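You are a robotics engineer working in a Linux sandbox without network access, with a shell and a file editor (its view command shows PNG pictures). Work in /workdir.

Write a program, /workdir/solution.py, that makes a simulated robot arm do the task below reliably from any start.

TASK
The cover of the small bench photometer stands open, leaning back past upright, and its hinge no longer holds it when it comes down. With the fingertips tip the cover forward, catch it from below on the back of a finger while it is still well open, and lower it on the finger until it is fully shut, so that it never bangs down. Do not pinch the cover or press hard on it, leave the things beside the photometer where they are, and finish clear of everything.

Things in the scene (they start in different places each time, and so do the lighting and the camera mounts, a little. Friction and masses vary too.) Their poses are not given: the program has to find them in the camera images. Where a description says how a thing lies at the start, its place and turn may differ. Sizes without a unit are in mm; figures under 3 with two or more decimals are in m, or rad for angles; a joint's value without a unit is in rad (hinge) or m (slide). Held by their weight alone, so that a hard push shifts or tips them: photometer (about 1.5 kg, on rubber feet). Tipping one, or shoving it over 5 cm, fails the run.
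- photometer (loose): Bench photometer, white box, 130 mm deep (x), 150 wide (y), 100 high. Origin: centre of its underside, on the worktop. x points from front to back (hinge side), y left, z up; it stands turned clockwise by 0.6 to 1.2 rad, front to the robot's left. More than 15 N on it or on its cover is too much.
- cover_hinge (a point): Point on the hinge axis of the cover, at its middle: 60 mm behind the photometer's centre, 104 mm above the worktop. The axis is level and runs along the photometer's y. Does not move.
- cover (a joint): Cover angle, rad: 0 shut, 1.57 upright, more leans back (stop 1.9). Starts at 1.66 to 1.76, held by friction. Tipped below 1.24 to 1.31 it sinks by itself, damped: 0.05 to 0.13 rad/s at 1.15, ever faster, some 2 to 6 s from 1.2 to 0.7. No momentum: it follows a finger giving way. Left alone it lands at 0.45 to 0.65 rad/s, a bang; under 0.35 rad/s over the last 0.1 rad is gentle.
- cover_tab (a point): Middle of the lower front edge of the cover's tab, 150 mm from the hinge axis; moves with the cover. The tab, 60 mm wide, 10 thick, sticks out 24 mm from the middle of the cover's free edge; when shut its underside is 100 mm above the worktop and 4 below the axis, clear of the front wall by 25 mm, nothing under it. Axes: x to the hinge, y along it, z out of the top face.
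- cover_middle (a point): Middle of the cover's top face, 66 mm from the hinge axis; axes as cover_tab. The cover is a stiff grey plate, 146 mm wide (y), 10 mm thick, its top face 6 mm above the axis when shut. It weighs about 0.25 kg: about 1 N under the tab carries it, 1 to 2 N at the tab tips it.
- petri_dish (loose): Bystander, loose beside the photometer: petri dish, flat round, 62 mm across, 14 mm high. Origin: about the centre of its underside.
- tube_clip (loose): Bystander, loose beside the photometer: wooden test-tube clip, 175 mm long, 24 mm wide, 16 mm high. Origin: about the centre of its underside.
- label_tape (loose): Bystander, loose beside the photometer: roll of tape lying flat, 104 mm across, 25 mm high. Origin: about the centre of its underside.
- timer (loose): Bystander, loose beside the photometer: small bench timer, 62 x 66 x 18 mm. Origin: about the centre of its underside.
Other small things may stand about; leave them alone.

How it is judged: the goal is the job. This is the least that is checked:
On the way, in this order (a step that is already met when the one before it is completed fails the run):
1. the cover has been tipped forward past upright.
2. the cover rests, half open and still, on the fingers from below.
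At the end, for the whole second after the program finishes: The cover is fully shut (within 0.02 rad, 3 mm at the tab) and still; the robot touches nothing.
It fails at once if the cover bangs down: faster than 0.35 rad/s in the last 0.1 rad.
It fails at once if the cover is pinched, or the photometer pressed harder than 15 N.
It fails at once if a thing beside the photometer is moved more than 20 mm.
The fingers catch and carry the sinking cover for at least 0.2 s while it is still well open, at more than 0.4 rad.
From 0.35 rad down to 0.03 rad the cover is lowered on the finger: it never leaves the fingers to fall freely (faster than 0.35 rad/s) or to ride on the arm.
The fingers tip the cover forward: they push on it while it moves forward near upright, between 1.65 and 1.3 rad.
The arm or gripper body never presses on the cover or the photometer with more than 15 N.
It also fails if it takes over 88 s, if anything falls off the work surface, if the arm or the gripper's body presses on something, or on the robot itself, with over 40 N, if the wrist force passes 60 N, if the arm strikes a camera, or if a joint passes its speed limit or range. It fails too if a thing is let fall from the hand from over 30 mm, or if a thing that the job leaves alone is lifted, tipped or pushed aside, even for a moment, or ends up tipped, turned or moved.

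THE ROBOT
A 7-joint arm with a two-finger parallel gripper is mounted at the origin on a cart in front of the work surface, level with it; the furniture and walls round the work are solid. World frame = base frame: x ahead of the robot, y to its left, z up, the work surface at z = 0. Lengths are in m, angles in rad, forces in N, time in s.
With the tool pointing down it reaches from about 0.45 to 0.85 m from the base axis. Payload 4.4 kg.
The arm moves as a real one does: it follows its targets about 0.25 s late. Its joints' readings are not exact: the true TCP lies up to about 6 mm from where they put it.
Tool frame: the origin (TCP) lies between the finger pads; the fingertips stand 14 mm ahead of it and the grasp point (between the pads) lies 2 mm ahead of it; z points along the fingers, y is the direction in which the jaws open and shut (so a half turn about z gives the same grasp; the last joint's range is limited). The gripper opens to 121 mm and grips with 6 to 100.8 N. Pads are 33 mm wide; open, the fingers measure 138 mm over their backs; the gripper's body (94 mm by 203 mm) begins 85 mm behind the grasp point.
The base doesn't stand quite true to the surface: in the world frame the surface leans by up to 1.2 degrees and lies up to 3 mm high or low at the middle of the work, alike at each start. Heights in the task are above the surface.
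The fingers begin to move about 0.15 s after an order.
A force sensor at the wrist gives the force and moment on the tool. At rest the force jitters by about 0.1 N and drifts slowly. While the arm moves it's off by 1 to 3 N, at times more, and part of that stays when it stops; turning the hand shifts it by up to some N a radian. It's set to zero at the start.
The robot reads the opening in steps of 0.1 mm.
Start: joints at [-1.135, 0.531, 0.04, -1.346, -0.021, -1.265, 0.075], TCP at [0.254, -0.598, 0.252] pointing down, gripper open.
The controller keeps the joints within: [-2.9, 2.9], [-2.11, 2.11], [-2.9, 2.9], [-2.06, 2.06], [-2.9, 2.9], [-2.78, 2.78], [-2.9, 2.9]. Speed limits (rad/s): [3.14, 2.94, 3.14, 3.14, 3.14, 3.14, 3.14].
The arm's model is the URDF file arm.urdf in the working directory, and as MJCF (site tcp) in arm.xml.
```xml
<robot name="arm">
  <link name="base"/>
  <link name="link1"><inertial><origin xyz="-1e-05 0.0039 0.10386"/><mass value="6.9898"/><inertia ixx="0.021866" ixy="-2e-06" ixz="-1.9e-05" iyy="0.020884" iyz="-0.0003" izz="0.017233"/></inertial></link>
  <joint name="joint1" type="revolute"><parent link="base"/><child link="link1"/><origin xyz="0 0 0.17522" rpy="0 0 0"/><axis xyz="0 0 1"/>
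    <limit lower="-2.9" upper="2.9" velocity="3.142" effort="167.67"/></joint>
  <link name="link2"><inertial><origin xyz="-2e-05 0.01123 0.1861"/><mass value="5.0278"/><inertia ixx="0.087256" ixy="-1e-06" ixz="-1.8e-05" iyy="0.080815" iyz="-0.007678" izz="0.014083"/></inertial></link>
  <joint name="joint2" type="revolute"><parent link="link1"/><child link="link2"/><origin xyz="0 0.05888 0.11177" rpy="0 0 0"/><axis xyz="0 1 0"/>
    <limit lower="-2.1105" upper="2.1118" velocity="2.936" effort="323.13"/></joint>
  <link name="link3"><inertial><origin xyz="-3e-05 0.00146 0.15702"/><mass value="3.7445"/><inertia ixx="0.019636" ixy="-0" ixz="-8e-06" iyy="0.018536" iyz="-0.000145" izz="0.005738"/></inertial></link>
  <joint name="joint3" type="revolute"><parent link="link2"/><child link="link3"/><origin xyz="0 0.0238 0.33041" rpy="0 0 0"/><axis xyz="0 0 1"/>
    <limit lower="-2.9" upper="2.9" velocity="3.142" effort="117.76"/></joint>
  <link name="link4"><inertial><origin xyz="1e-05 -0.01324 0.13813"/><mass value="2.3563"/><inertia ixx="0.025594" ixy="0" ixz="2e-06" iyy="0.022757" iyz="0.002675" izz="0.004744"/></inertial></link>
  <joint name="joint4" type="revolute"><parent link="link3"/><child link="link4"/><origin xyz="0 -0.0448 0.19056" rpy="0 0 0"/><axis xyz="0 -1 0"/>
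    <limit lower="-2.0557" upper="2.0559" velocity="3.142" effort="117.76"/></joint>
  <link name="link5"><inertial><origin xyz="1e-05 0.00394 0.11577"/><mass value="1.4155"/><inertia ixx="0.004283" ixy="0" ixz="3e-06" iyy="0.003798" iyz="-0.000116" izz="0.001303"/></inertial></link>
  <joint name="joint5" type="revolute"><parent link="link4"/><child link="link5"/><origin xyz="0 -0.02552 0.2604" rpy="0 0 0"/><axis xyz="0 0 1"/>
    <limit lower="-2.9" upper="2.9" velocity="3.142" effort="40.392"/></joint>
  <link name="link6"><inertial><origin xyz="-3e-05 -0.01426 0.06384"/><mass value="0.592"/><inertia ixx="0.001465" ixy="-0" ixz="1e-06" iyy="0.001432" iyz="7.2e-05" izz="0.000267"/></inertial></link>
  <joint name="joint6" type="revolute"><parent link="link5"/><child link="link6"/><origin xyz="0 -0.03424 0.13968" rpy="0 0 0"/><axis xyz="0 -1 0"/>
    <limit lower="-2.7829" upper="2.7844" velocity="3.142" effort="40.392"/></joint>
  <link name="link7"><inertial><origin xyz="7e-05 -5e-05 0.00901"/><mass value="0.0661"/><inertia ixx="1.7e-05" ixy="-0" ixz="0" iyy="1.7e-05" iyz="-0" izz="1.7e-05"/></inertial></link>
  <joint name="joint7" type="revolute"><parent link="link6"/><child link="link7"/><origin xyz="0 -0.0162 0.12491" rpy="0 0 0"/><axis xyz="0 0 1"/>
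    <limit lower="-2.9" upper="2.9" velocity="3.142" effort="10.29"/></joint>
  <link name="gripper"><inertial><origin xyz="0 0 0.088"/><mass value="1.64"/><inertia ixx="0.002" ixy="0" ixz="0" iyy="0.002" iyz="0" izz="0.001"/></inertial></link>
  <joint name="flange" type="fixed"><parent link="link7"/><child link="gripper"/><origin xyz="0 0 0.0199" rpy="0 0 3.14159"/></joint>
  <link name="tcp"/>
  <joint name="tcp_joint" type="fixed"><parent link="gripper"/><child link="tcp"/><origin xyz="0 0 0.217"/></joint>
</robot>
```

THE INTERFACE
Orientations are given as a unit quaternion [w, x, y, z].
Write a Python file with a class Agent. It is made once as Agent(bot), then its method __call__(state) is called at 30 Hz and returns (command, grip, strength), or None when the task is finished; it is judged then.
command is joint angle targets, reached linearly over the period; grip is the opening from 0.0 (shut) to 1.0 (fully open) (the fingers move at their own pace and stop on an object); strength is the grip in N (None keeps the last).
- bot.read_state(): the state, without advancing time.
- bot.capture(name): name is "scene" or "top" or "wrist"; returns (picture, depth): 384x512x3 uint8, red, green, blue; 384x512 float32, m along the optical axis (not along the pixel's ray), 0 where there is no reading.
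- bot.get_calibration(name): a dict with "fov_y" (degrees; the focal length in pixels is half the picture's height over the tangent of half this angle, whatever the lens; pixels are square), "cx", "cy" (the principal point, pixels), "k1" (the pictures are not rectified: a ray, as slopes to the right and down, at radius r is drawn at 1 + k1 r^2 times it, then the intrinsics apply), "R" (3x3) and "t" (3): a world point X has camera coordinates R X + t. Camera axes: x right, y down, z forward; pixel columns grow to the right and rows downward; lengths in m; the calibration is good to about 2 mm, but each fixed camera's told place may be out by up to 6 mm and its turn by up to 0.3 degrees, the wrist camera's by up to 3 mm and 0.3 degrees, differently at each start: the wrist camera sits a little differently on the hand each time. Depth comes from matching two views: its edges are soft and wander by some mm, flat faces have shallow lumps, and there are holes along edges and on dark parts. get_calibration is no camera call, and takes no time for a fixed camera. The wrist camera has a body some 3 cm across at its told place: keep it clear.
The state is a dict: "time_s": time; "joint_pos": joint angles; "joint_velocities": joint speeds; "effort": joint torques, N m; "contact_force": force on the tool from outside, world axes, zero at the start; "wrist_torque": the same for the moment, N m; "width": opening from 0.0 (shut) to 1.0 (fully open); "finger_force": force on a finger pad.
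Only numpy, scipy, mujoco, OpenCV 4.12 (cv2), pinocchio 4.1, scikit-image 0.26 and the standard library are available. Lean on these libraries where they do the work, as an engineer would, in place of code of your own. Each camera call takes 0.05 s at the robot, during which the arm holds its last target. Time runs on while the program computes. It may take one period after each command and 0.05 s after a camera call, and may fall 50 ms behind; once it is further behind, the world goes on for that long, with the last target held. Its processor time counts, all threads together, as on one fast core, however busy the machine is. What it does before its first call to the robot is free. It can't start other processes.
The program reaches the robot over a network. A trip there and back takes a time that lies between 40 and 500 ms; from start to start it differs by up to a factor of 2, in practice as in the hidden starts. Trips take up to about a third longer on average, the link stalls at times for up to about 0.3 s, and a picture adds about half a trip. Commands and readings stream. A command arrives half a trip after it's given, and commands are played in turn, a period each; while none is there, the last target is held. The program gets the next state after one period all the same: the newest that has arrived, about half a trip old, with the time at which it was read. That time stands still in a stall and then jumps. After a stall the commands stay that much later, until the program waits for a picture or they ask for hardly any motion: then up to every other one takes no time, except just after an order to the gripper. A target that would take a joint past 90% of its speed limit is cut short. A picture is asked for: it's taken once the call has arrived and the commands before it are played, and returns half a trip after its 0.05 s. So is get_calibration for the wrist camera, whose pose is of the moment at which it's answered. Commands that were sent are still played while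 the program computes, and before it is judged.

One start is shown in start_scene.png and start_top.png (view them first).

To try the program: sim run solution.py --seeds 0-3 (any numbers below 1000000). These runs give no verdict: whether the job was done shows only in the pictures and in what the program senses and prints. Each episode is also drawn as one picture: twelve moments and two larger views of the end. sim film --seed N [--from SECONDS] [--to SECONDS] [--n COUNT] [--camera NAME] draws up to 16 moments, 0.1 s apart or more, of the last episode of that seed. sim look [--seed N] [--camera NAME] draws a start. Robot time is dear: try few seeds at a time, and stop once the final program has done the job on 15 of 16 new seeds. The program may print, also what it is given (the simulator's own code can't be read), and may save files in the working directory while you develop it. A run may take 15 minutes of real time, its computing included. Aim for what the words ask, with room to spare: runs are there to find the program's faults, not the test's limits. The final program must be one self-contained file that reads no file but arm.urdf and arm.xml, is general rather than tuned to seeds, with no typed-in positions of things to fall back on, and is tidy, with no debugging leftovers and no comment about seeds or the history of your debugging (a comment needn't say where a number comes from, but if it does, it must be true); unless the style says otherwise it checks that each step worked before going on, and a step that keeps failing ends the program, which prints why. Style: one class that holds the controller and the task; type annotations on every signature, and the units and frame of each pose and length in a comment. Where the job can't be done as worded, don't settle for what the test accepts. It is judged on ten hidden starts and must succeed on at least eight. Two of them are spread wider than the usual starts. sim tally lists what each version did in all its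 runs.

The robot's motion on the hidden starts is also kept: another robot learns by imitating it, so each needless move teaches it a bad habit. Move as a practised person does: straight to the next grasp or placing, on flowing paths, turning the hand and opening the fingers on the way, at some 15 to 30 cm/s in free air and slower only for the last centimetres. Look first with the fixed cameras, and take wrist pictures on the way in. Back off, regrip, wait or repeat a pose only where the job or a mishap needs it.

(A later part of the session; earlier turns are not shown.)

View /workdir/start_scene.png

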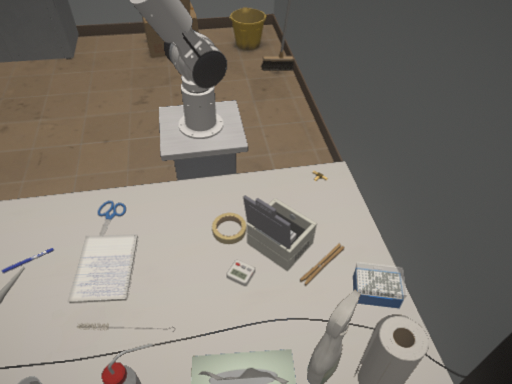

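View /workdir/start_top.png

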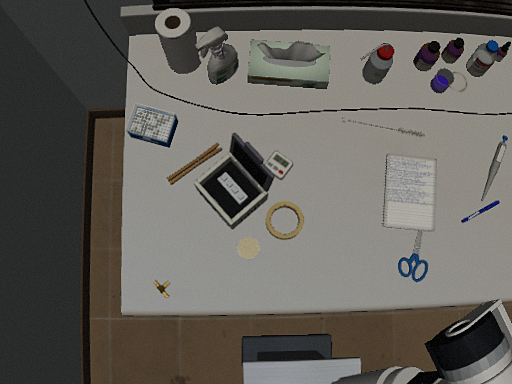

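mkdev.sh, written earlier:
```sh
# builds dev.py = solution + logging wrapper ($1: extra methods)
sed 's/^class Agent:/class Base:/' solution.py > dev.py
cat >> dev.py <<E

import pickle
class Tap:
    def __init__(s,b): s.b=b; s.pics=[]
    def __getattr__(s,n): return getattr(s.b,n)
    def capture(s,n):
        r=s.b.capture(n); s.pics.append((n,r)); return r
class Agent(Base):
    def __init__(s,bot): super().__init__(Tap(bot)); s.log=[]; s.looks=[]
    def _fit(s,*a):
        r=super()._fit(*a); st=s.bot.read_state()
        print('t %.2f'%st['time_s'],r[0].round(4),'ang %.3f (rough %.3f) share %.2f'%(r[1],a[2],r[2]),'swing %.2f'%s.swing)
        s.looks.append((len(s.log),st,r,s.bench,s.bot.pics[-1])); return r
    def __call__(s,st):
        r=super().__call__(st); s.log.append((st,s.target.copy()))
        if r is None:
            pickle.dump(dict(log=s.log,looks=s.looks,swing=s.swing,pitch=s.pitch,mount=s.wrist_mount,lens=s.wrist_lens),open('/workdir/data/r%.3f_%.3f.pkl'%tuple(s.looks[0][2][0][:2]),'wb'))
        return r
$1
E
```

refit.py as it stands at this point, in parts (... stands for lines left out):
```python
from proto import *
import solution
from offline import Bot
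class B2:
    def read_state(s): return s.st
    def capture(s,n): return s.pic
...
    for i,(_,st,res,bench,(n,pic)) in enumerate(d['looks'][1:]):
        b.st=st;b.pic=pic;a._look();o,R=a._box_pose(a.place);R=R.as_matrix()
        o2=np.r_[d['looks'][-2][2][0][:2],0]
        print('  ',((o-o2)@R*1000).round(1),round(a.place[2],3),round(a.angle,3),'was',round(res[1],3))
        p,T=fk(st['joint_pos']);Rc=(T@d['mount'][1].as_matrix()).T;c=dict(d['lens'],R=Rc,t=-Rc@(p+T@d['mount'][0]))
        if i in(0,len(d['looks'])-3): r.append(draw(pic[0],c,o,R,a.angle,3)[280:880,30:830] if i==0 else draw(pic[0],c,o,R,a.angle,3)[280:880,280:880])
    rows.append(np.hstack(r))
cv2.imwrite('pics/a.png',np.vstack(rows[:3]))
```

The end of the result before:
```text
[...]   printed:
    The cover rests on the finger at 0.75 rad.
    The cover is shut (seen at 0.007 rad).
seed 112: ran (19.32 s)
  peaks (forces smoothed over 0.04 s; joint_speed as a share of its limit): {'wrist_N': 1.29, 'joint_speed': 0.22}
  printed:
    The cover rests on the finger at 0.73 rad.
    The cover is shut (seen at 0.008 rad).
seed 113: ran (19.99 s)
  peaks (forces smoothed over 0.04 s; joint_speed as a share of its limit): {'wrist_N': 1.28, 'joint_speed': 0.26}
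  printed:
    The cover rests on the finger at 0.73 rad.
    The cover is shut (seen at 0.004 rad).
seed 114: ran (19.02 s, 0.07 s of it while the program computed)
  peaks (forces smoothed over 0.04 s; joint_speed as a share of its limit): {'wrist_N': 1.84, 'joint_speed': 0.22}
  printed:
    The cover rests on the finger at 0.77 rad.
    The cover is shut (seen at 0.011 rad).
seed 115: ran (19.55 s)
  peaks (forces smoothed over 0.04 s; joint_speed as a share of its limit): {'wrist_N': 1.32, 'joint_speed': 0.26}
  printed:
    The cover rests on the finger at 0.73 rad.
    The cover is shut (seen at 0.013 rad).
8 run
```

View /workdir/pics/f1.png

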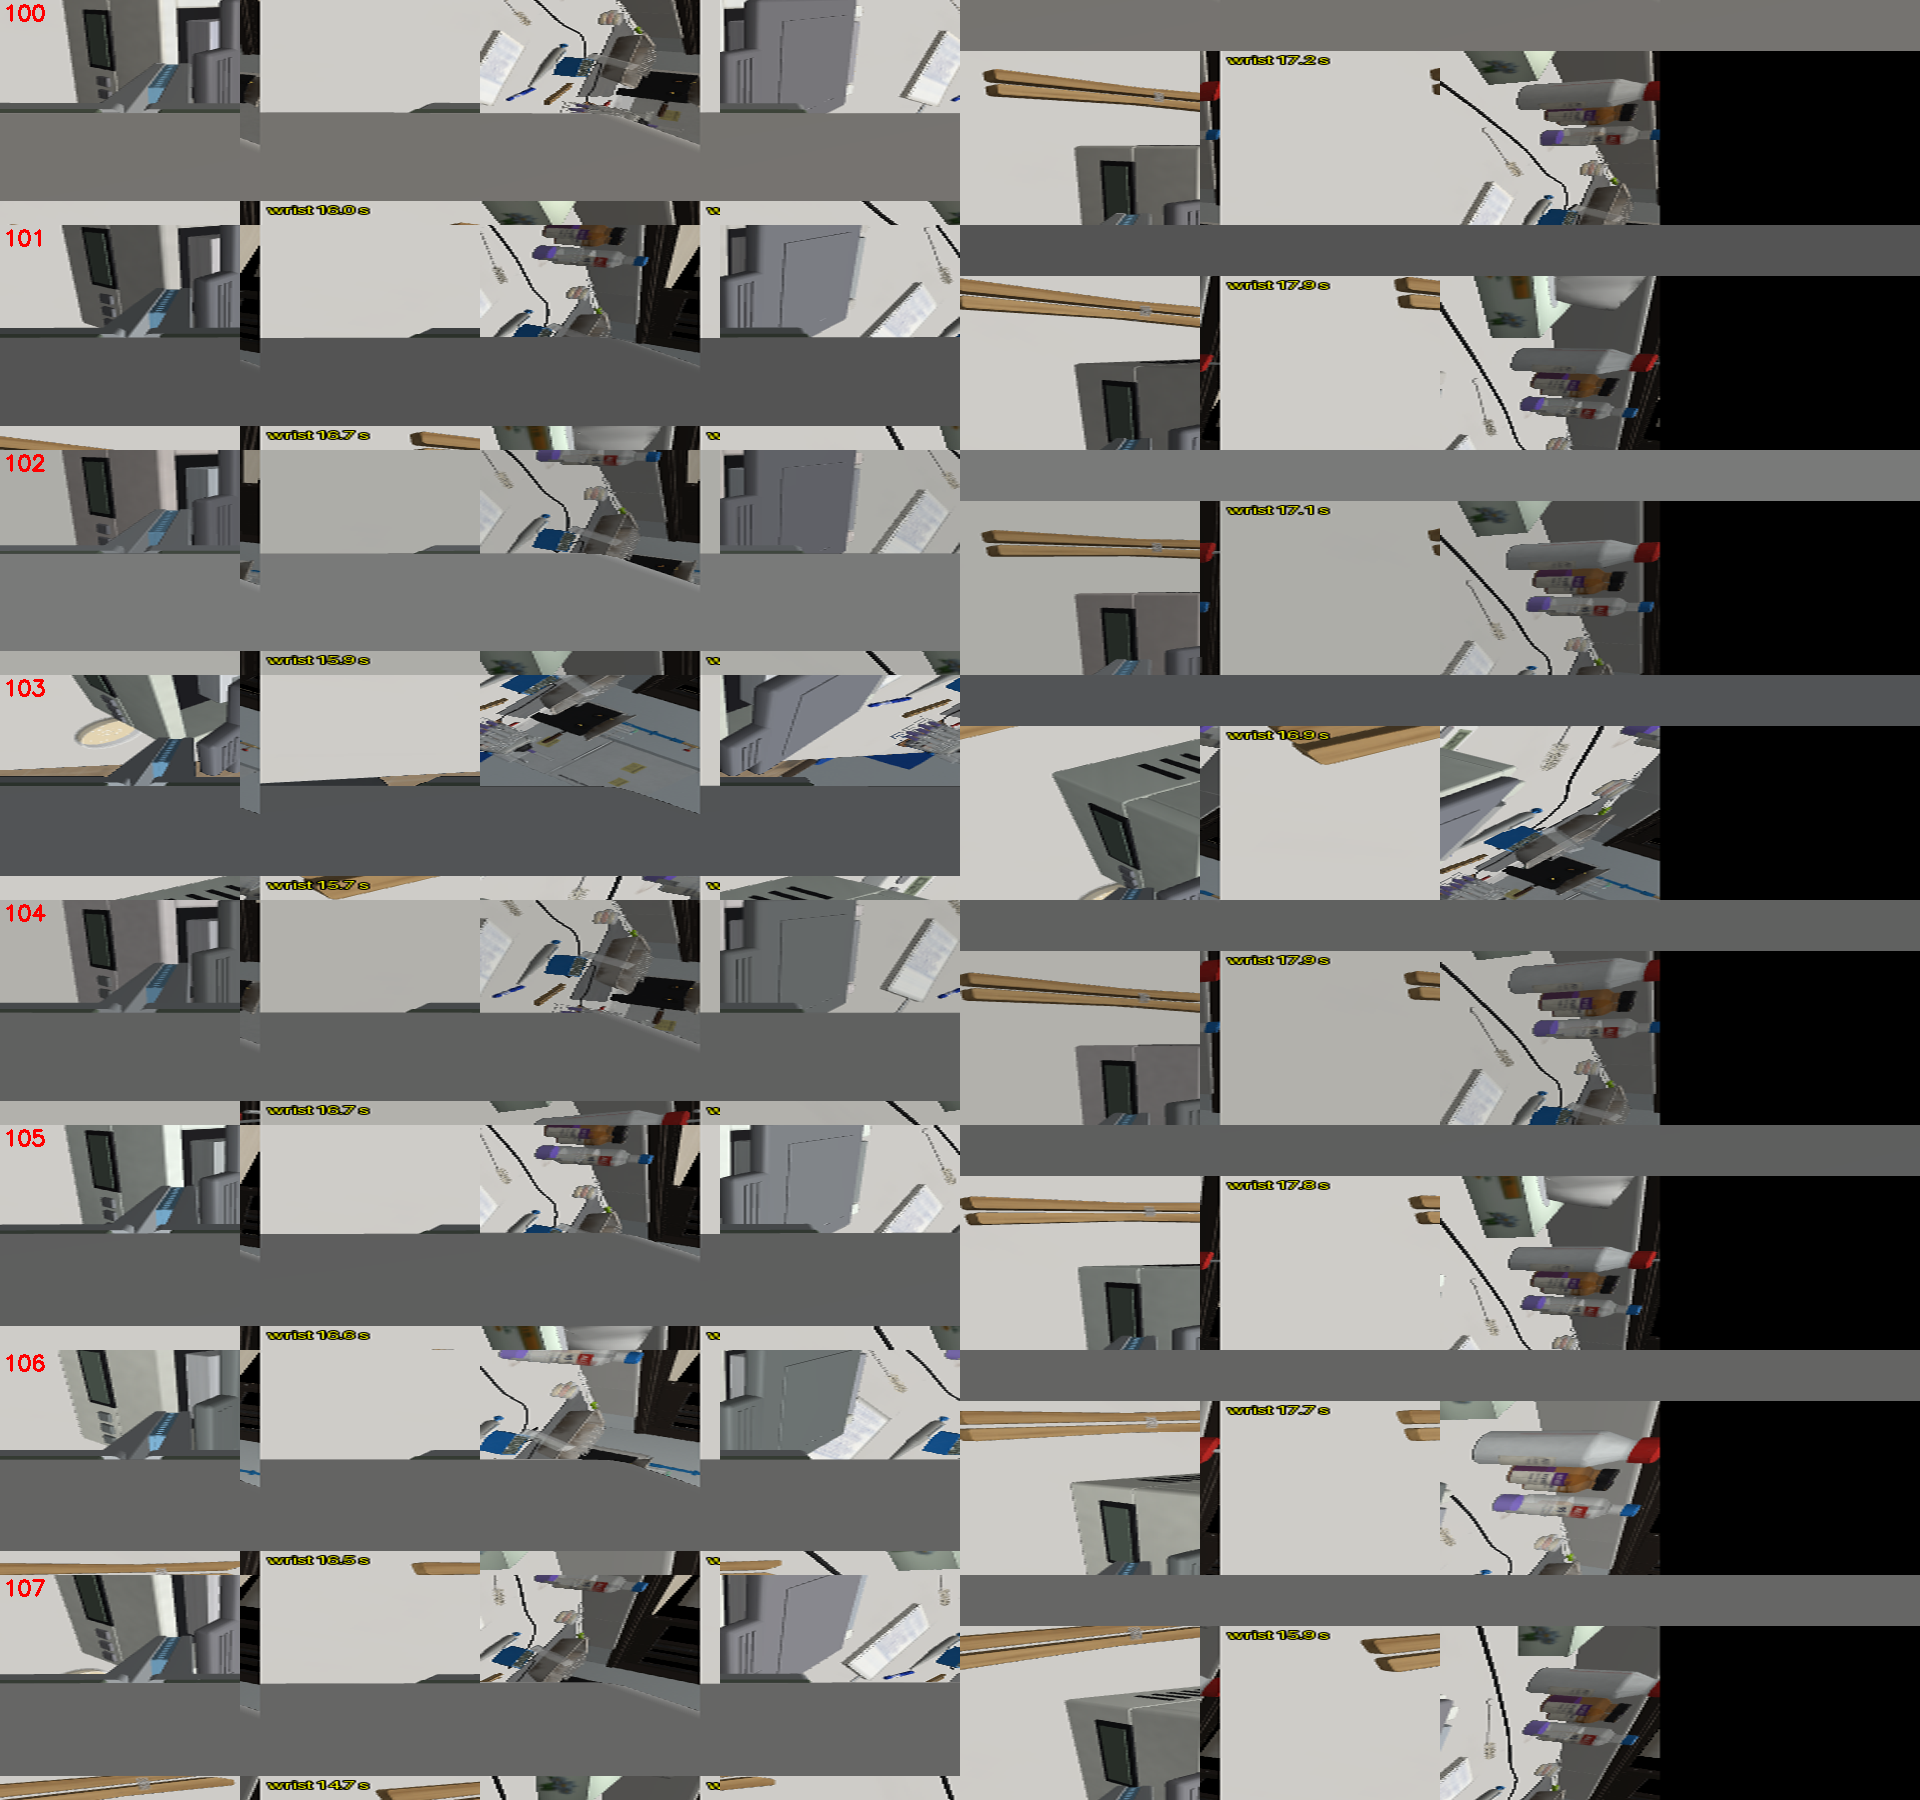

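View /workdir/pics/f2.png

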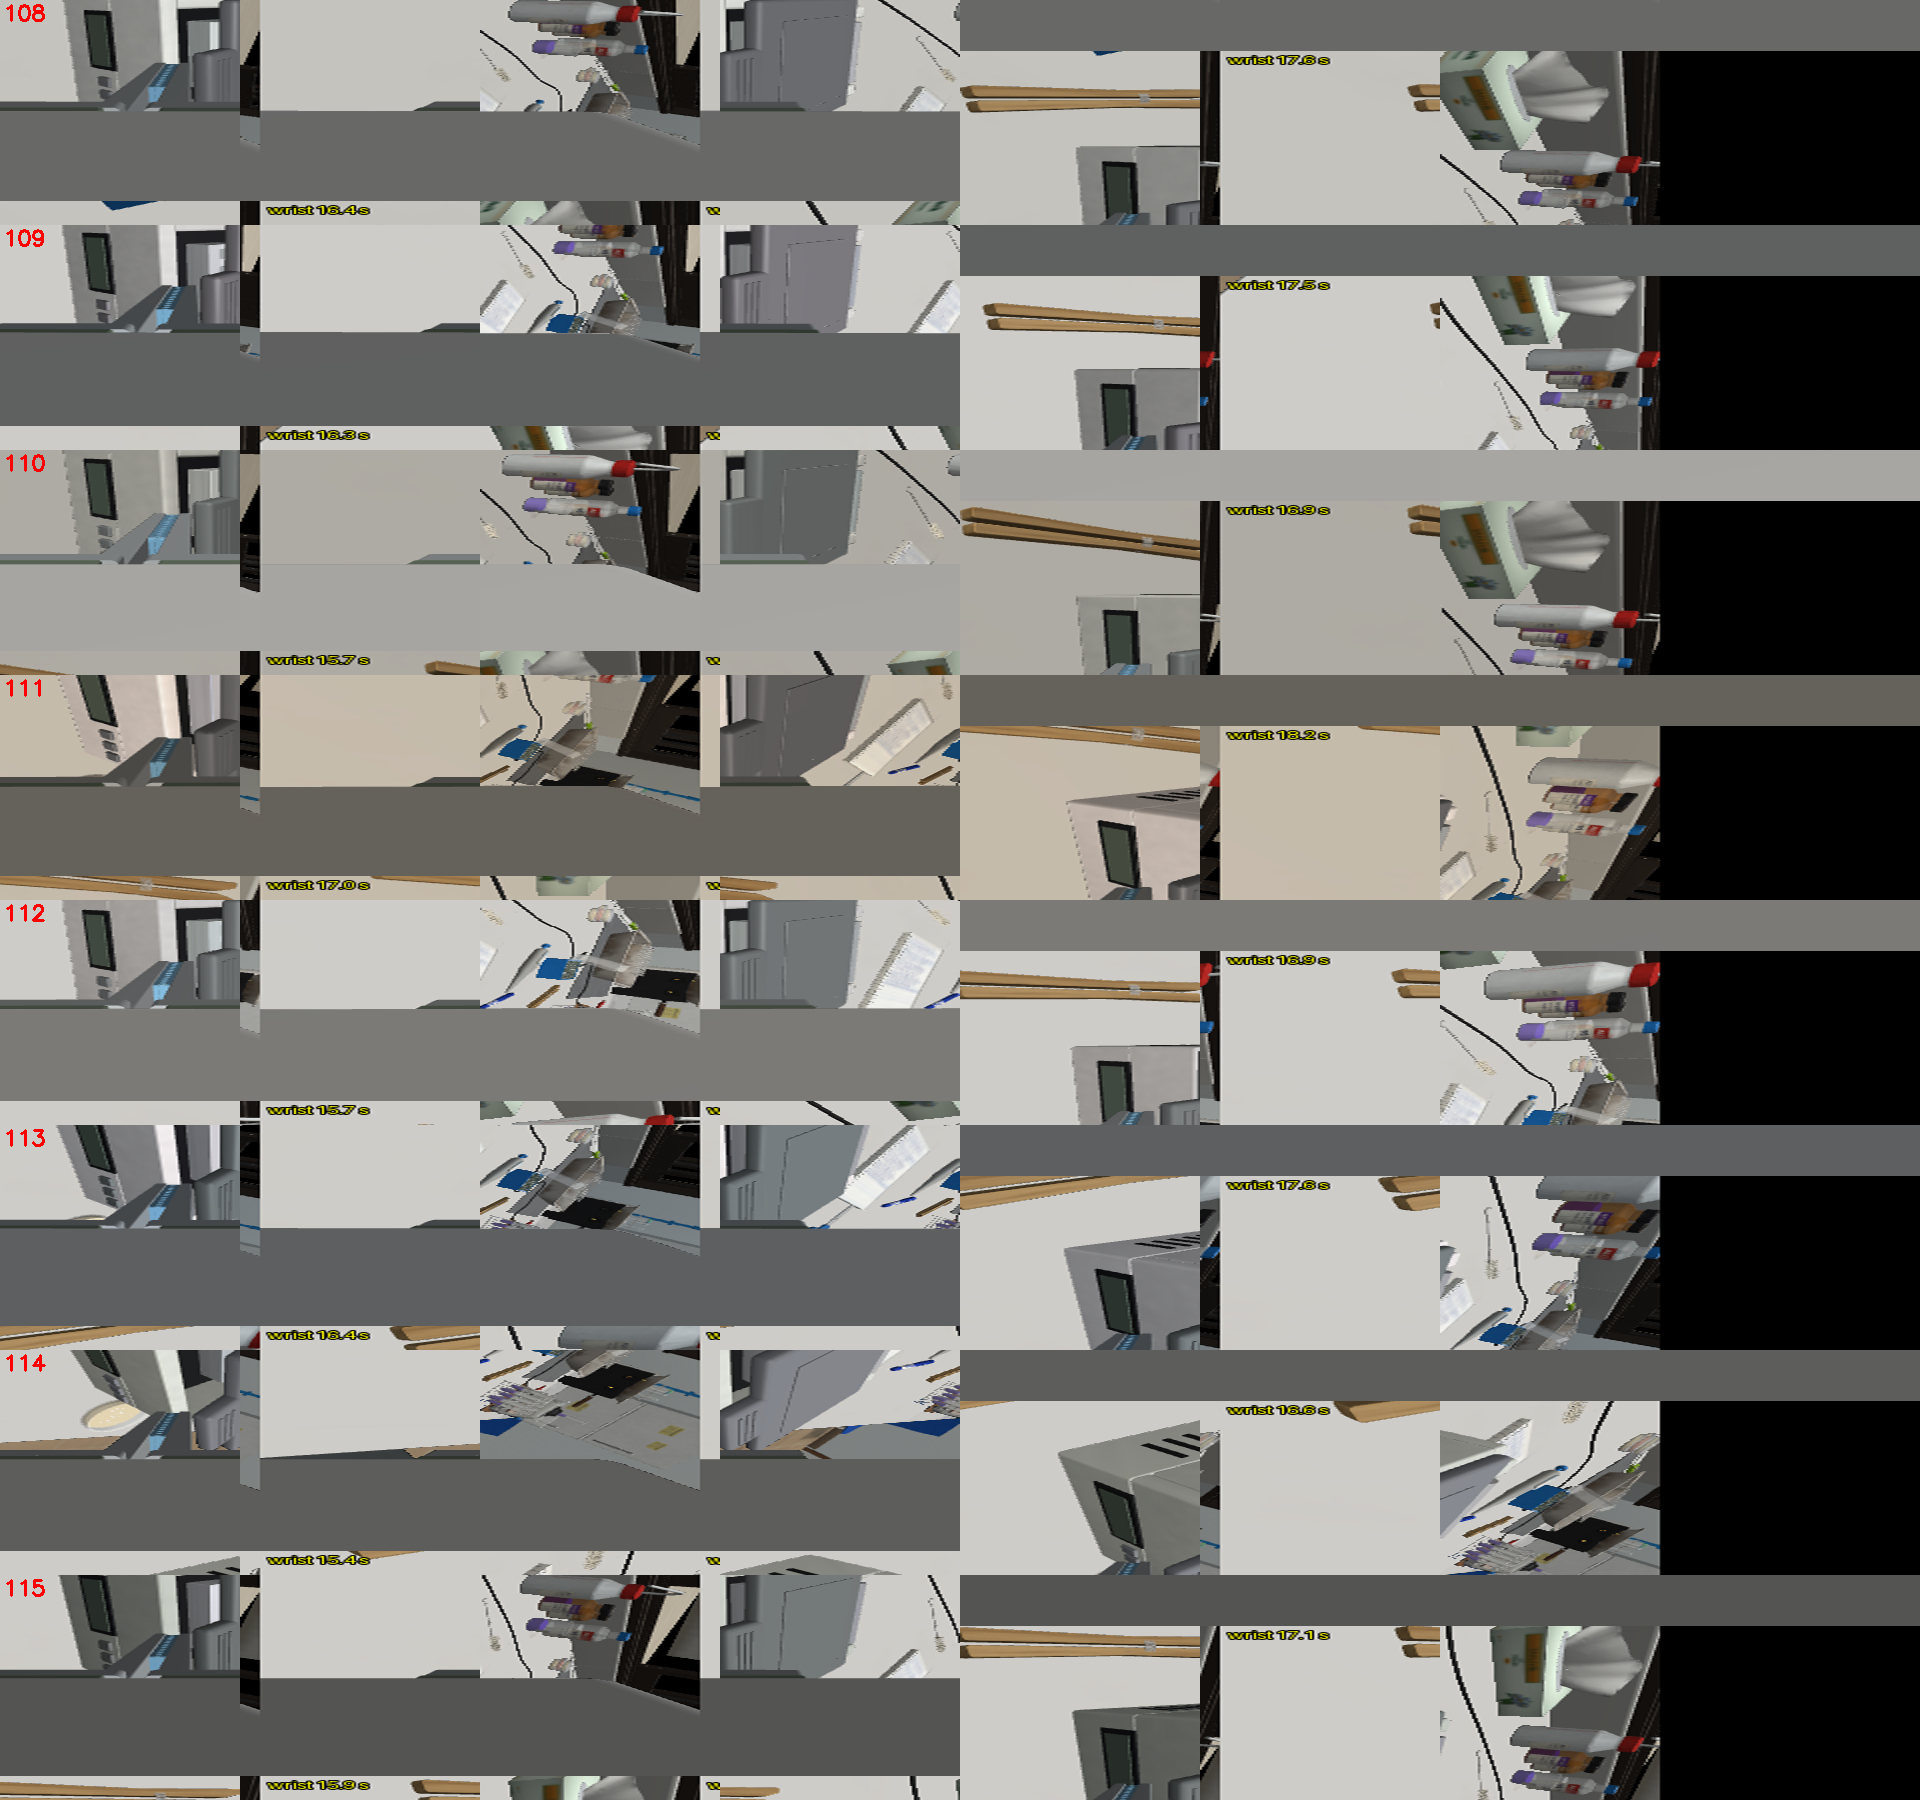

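```bash
cd /workdir; python - <<'E'
import glob,cv2,numpy as np,subprocess
rows=[];tops=[]
for s in range(100,116):
    im=cv2.imread(glob.glob(f'pics/part_*_{s}.png')[0]);h,w=im.shape[0]//3,im.shape[1]//3
    r=np.hstack([cv2.resize(im[i//3*h:(i//3+1)*h,i%3*w:(i%3+1)*w][int(h*.28):int(h*.72),int(w*.28):int(w*.63)],(240,225),interpolation=cv2.INTER_CUBIC) for i in range(8)])
    cv2.putText(r,str(s),(3,20),0,.7,(0,0,255),2);rows.append(r)
cv2.imwrite('pics/f1.png',np.vstack(rows[:8]));cv2.imwrite('pics/f2.png',np.vstack(rows[8:]))
for s in range(100,116):
    o=subprocess.run(f'sim film --seed {s} --from 0 --n 4 --camera top',shell=True,capture_output=True,text=True).stdout
    im=cv2.imread(o.split()[-1]);h,w=im.shape[0]//2,im.shape[1]//2
    a,b=im[:h,:w],im[h:,w:];t=np.dstack([cv2.cvtColor(b,6)]*2+[cv2.cvtColor(a,6)])[int(h*.2):int(h*.85),int(w*.2):int(w*.75)]
    t=cv2.resize(t,(450,400));cv2.putText(t,str(s),(3,20),0,.7,(0,255,255),2);tops.append(t)
cv2.imwrite('pics/a.png',np.vstack([np.hstack(tops[i:i+4]) for i in range(0,16,4)]))
E
sim tally | tail -15
```

View /workdir/pics/f1.png

View /workdir/pics/f2.png

View /workdir/pics/a.png

```text
version 1, grab.py: 6 runs, on seeds 0-5; peak wrist force 0 N, highest fall 0 mm, largest shift of a thing to be left alone 0 mm
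version 2, explore.py: 3 runs, on seeds 0-2; peak wrist force 1 N, highest fall 0 mm, largest shift of a thing to be left alone 0 mm
version 3, dev.py: 2 runs, on seeds 0-1; peak wrist force 2 N, highest fall 0 mm, largest shift of a thing to be left alone 0 mm
version 4, dev.py: 1 runs, on seeds 3; peak wrist force 4 N, highest fall 0 mm, largest shift of a thing to be left alone 0 mm
version 5, dev.py: 1 runs, on seeds 5; peak wrist force 3 N, highest fall 0 mm, largest shift of a thing to be left alone 0 mm
version 6, dev.py: 4 runs, on seeds 10-13; peak wrist force 1 N, highest fall 0 mm, largest shift of a thing to be left alone 0 mm
version 7, solution.py as it stands: 16 runs, on seeds 100-115; peak wrist force 3 N, highest fall 0 mm, largest shift of a thing to be left alone 0 mm
```

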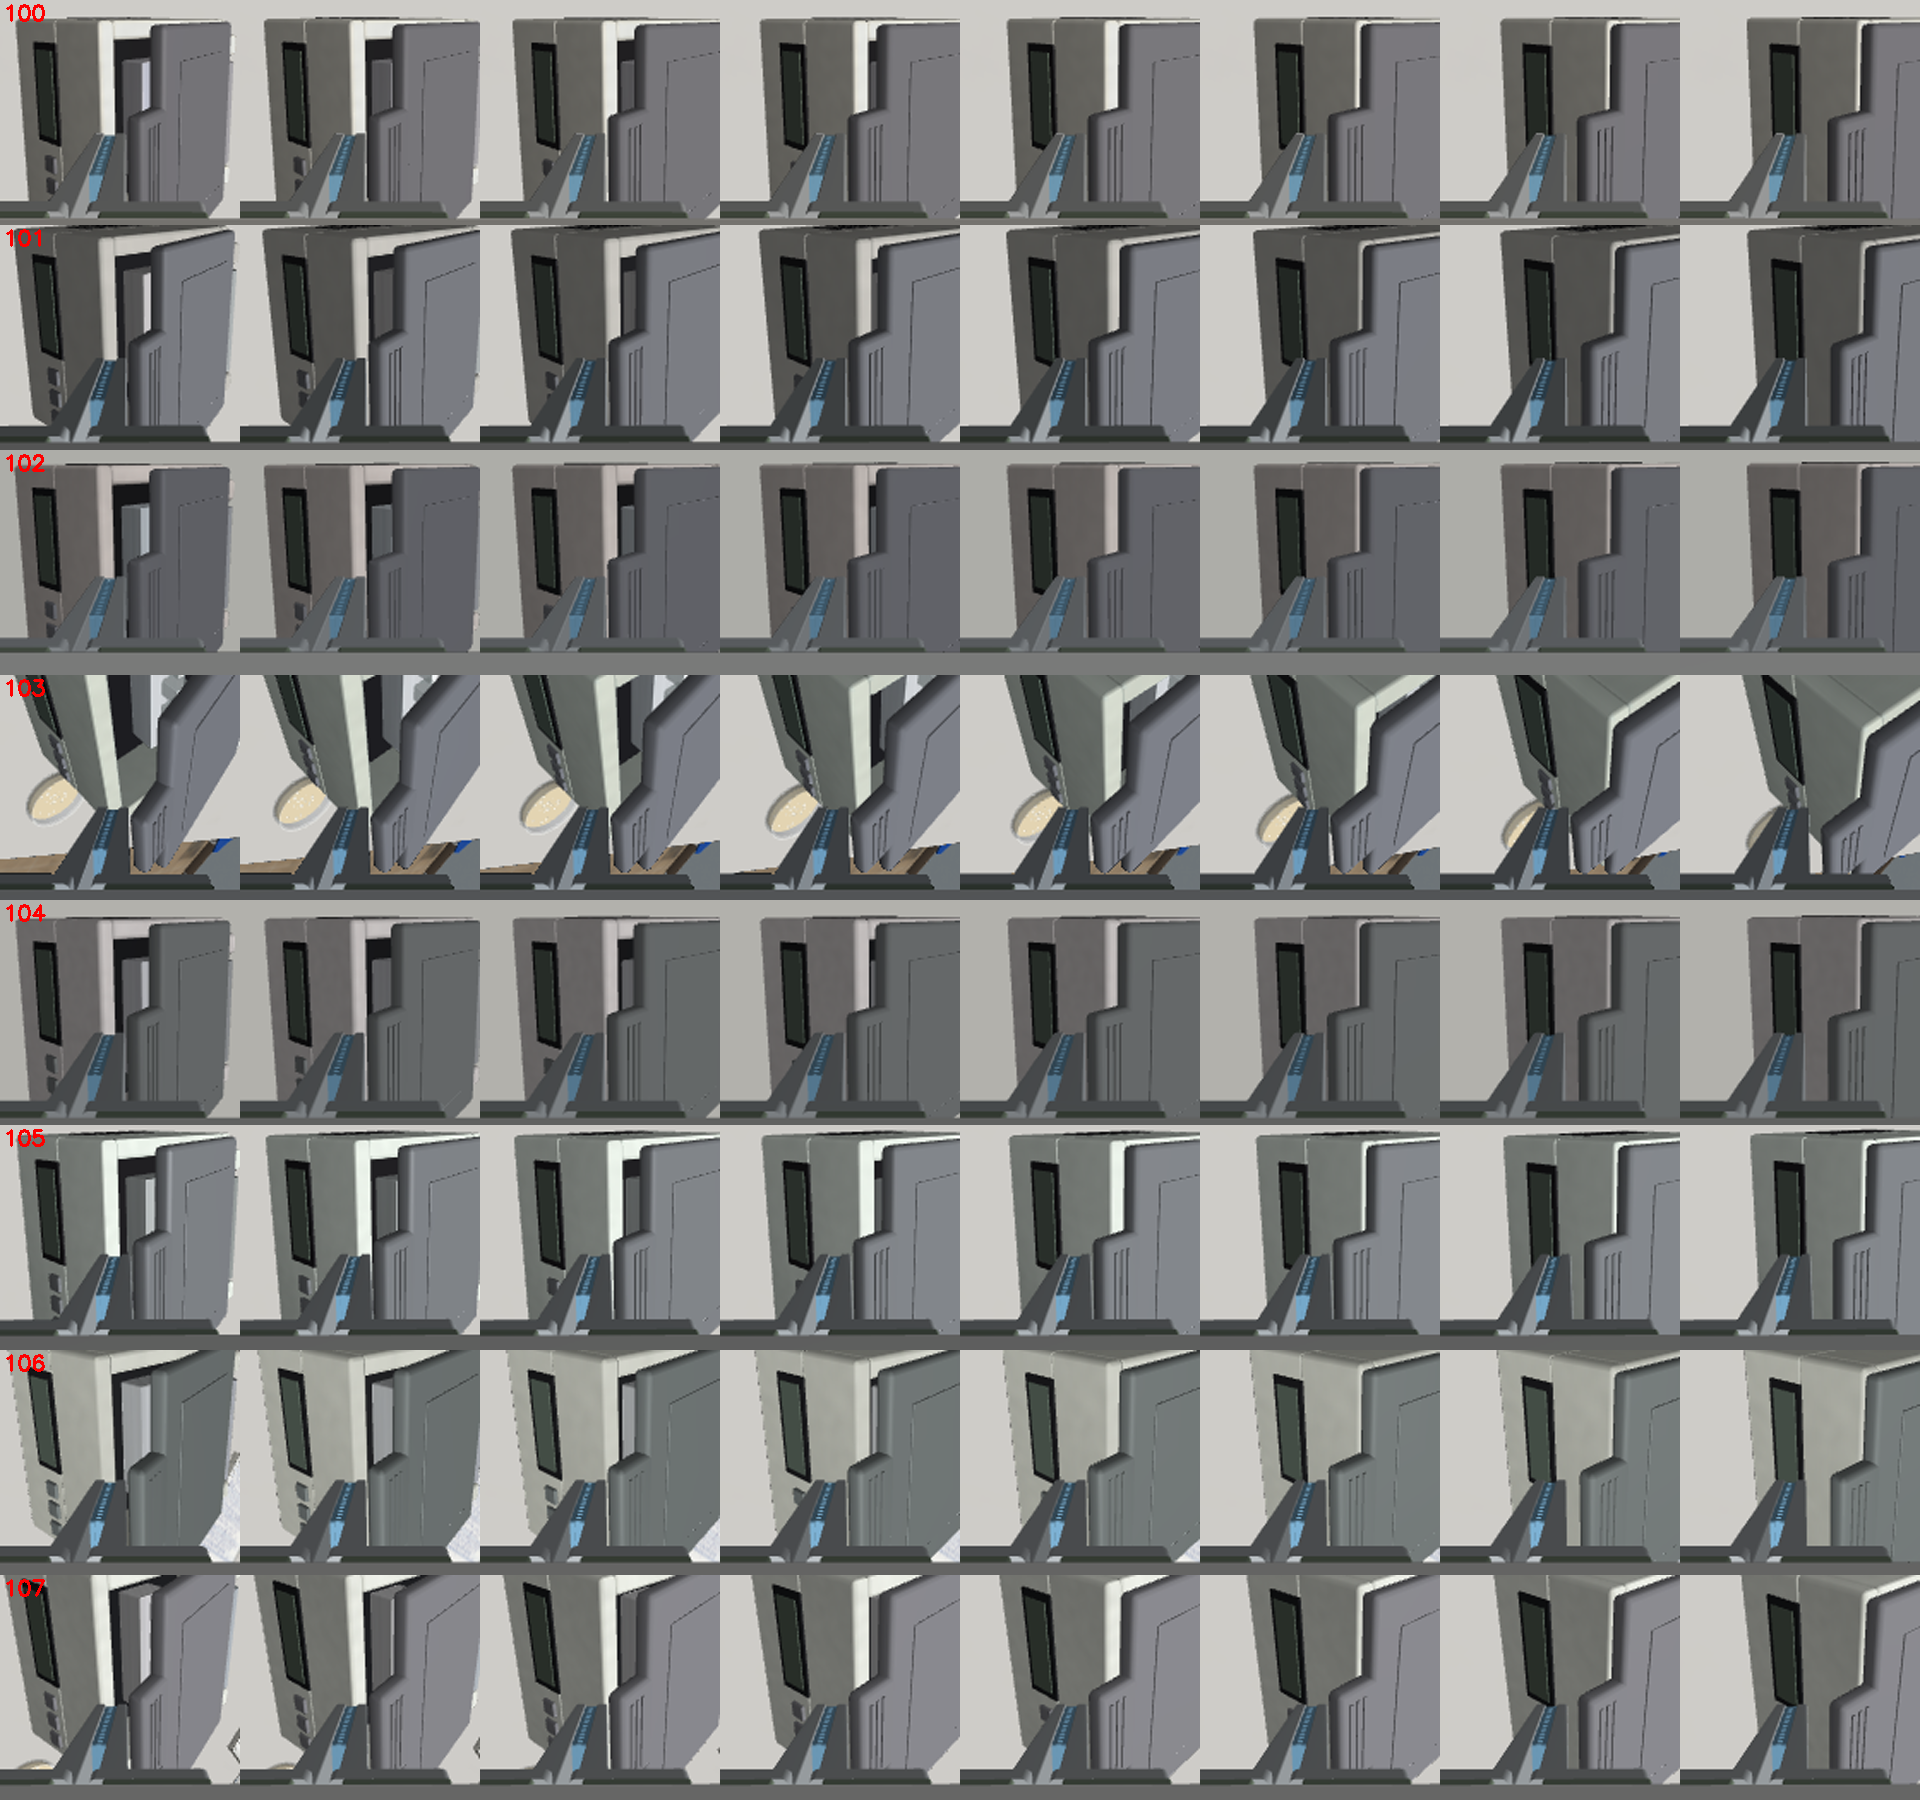

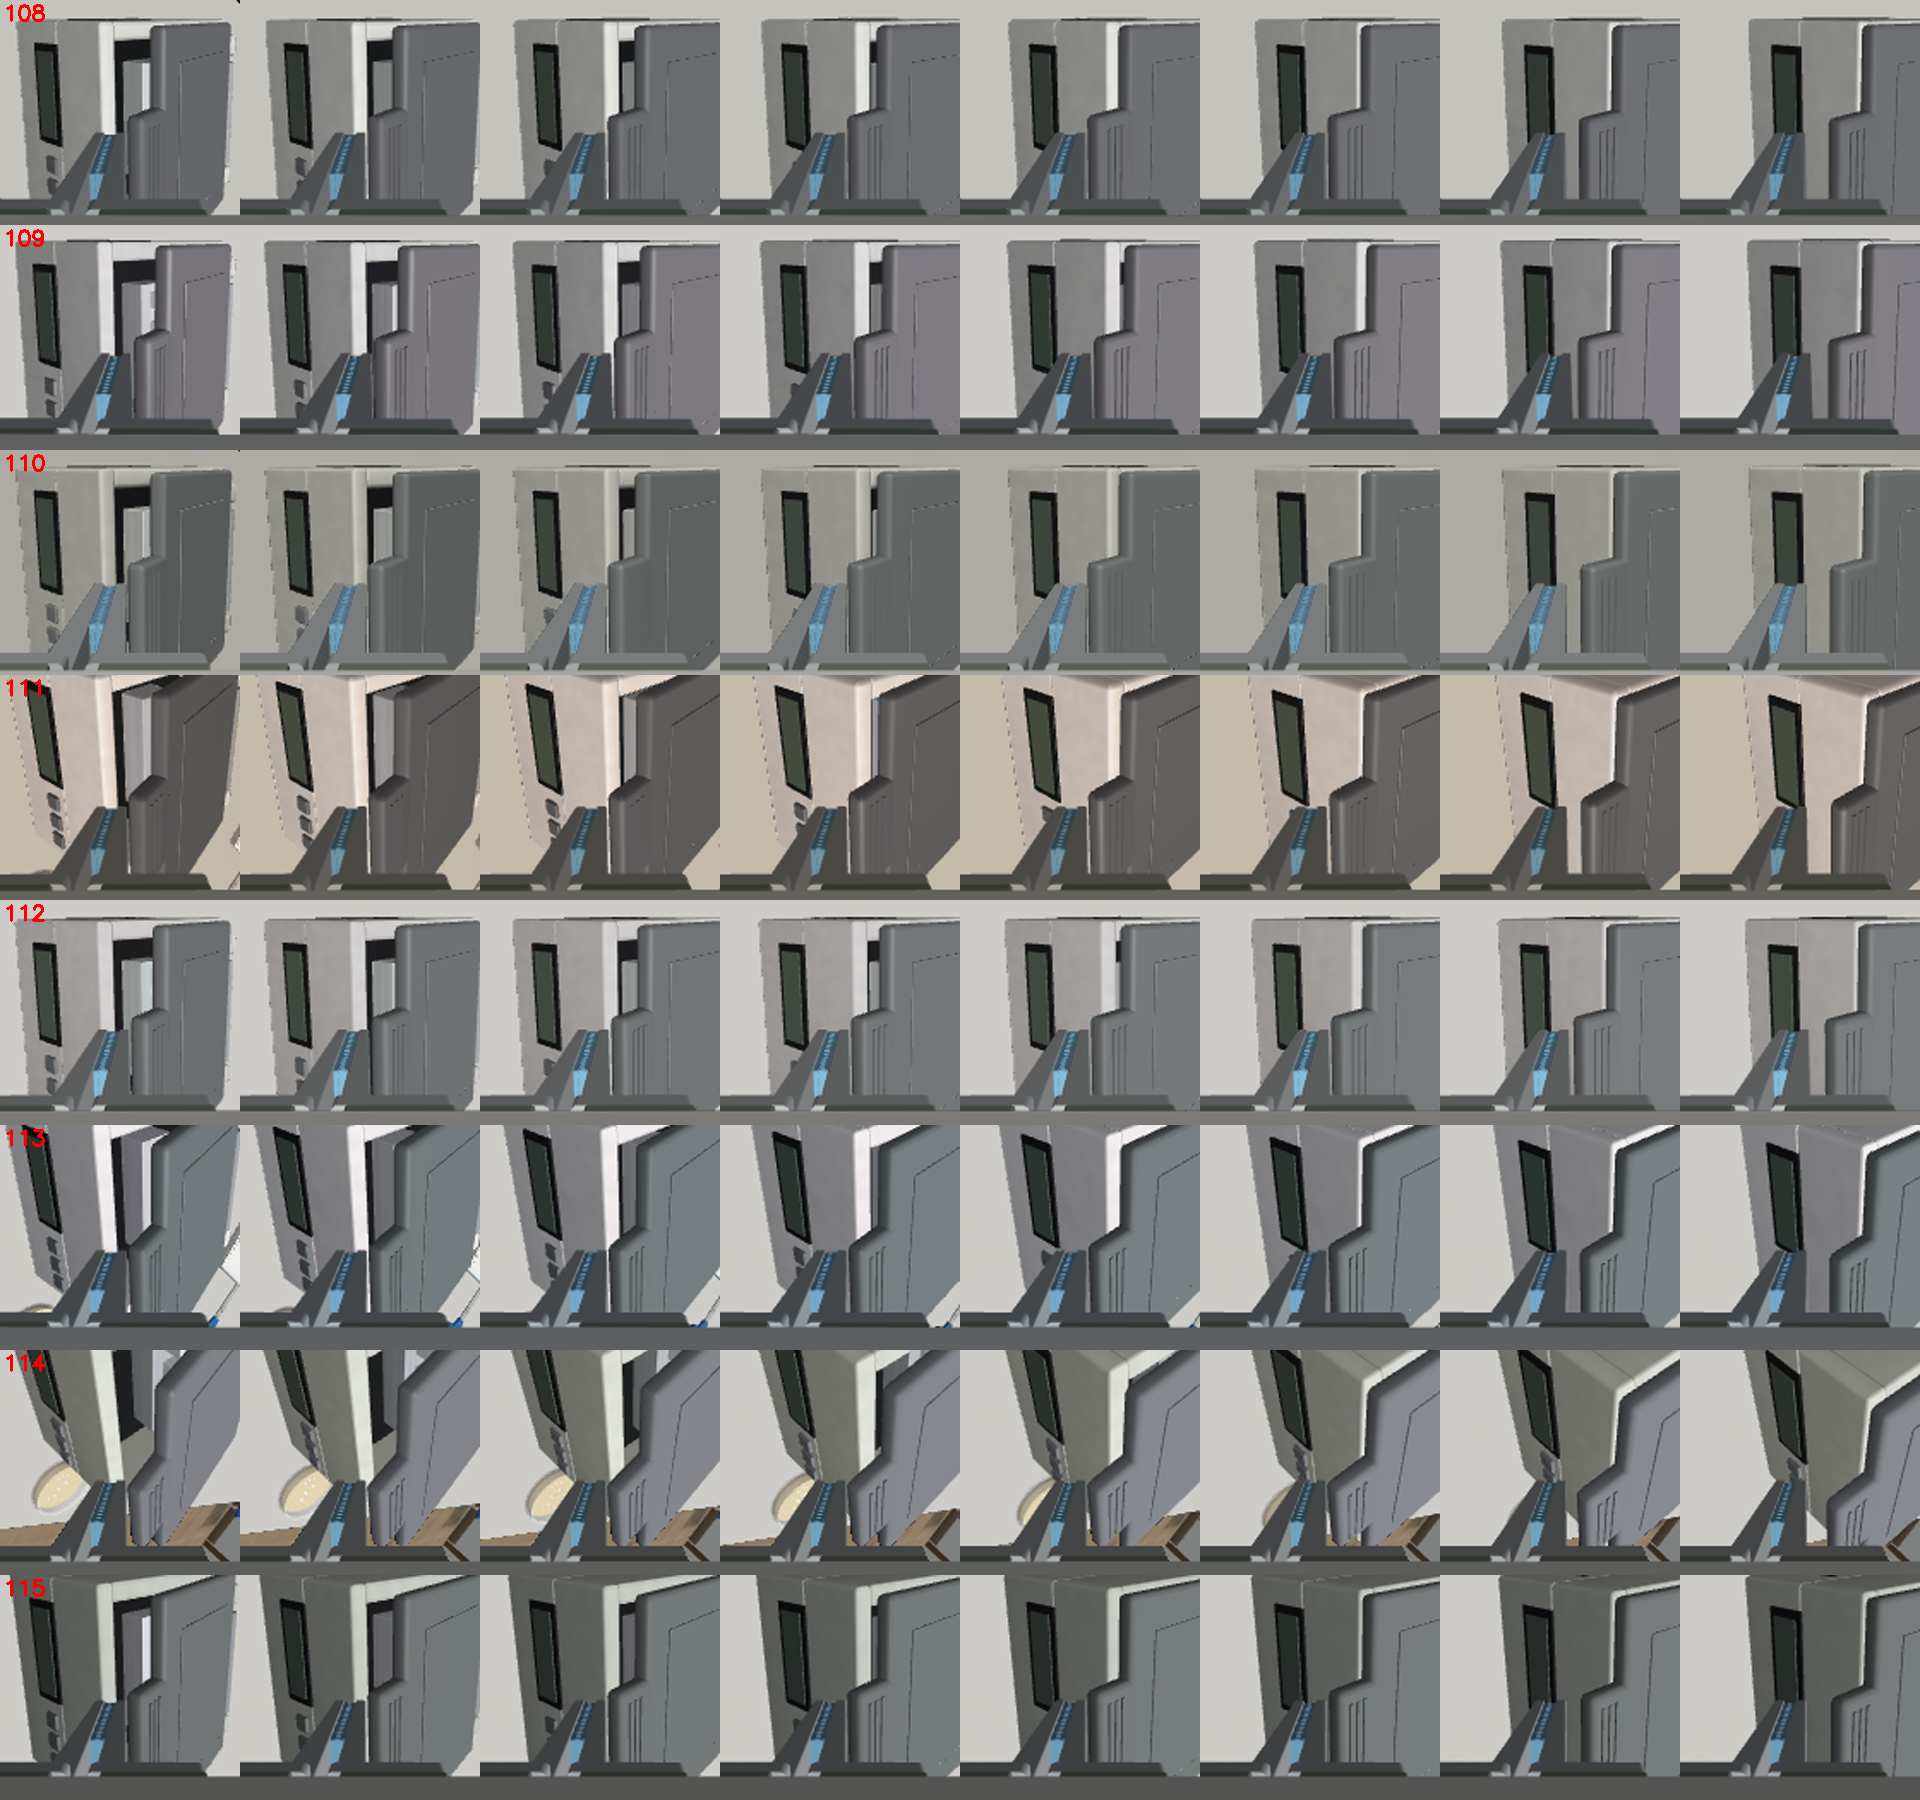

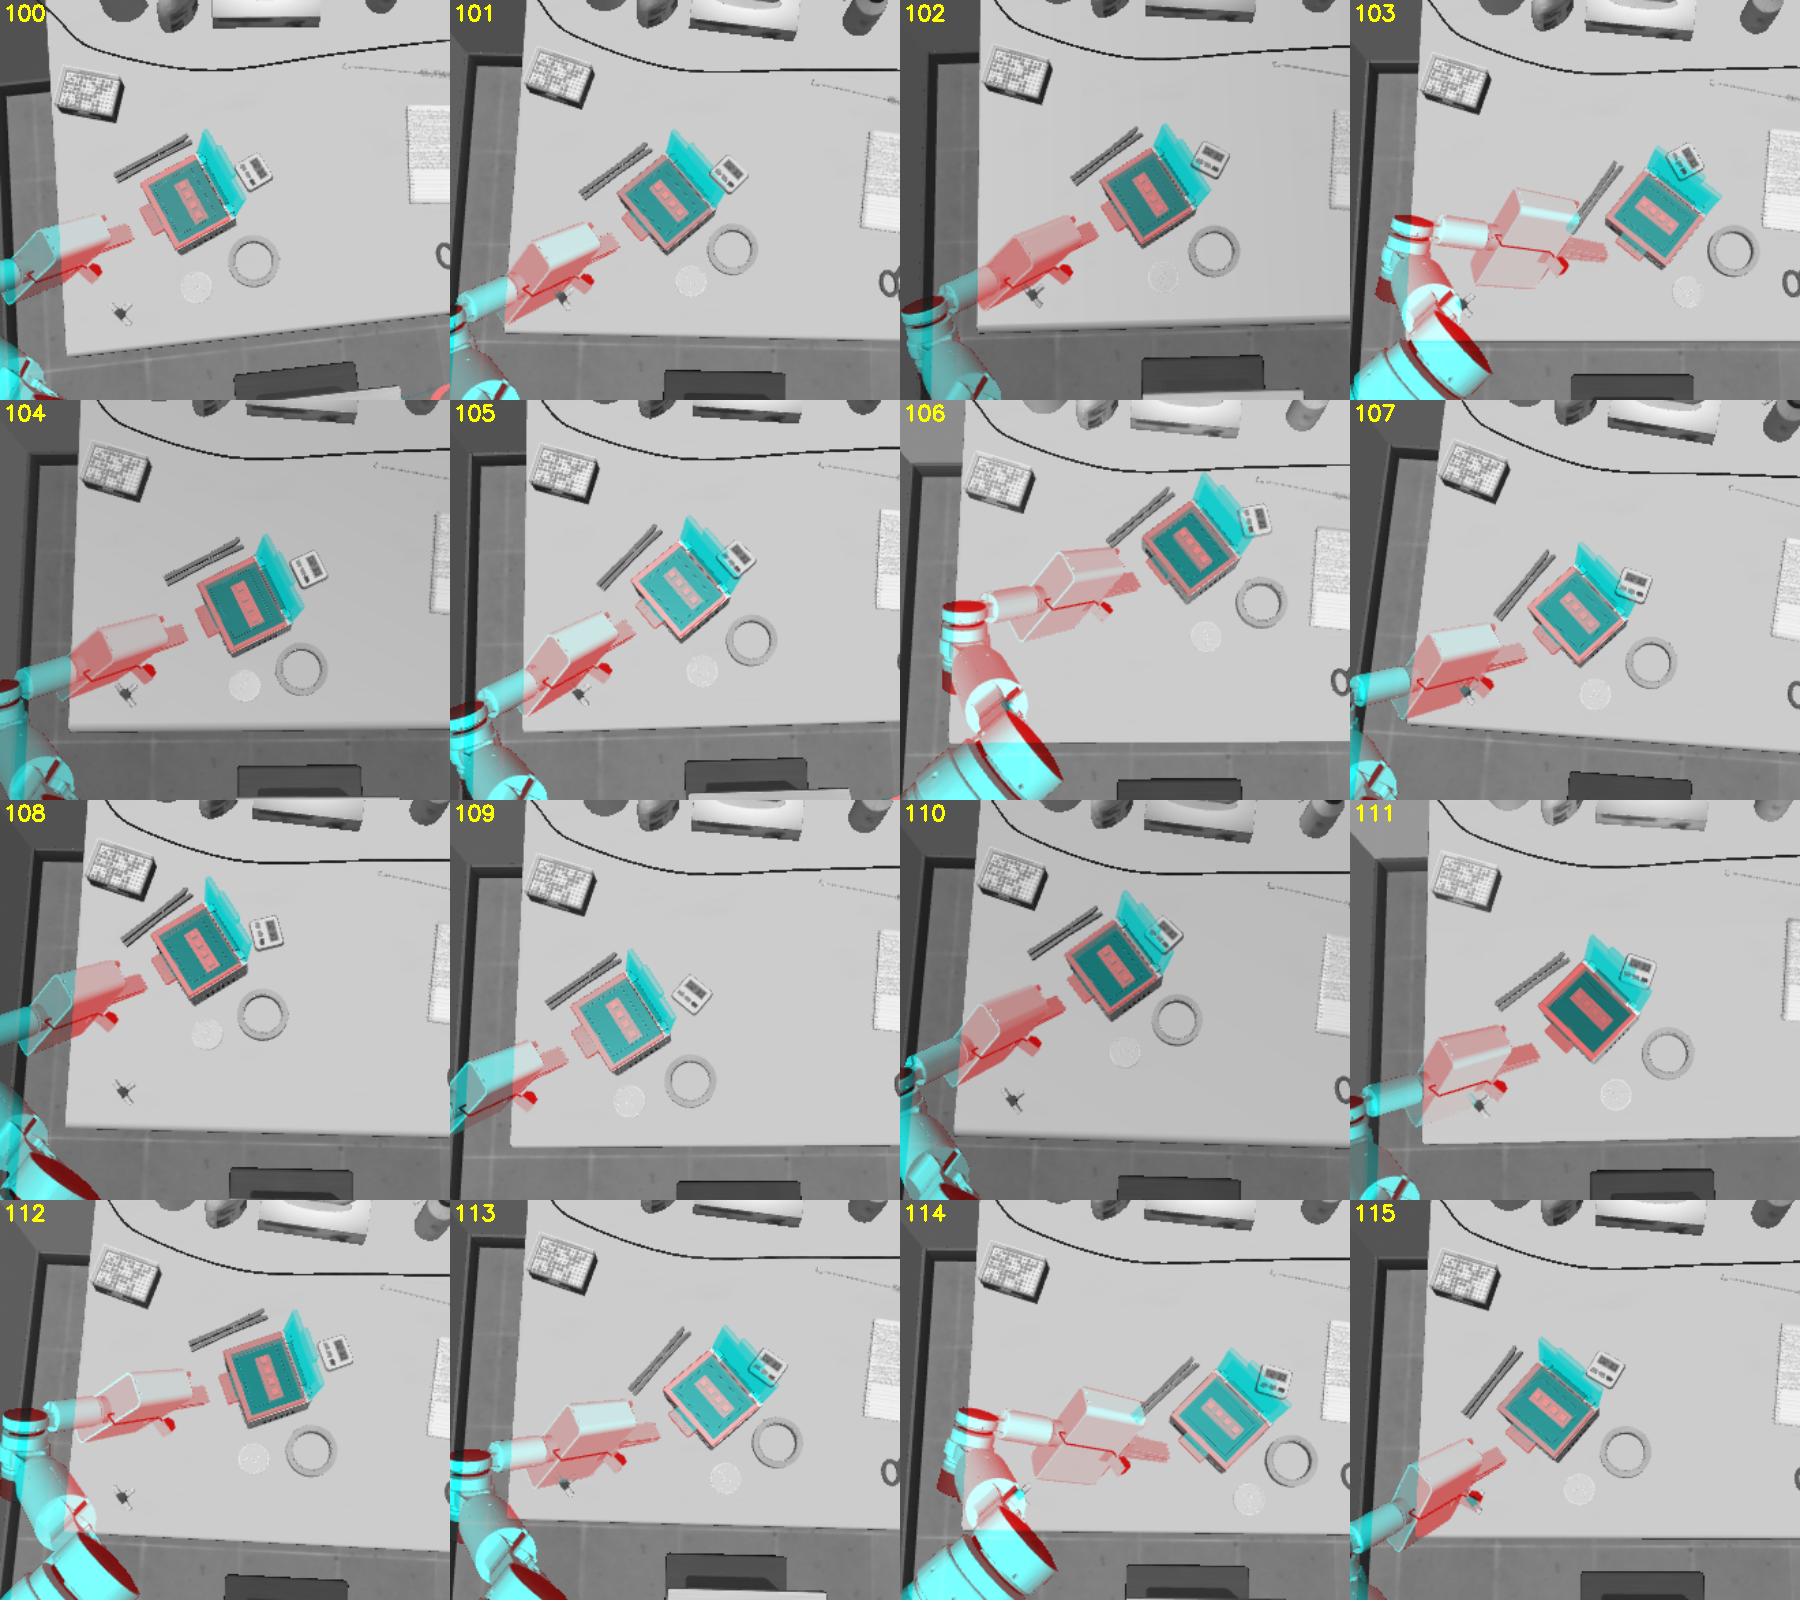

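```bash
cd /workdir; rm -rf data __pycache__ grab.py explore.py dev.py mkdev.sh proto.py util.py offline.py sweep.py ana.py refit.py run2.txt; ls; sim tally | tail -1
```

```text
arm.urdf
arm.xml
pics
solution.py
start_scene.png
start_top.png
version 7, solution.py as it stands: 16 runs, on seeds 100-115; peak wrist force 3 N, highest fall 0 mm, largest shift of a thing to be left alone 0 mm
```

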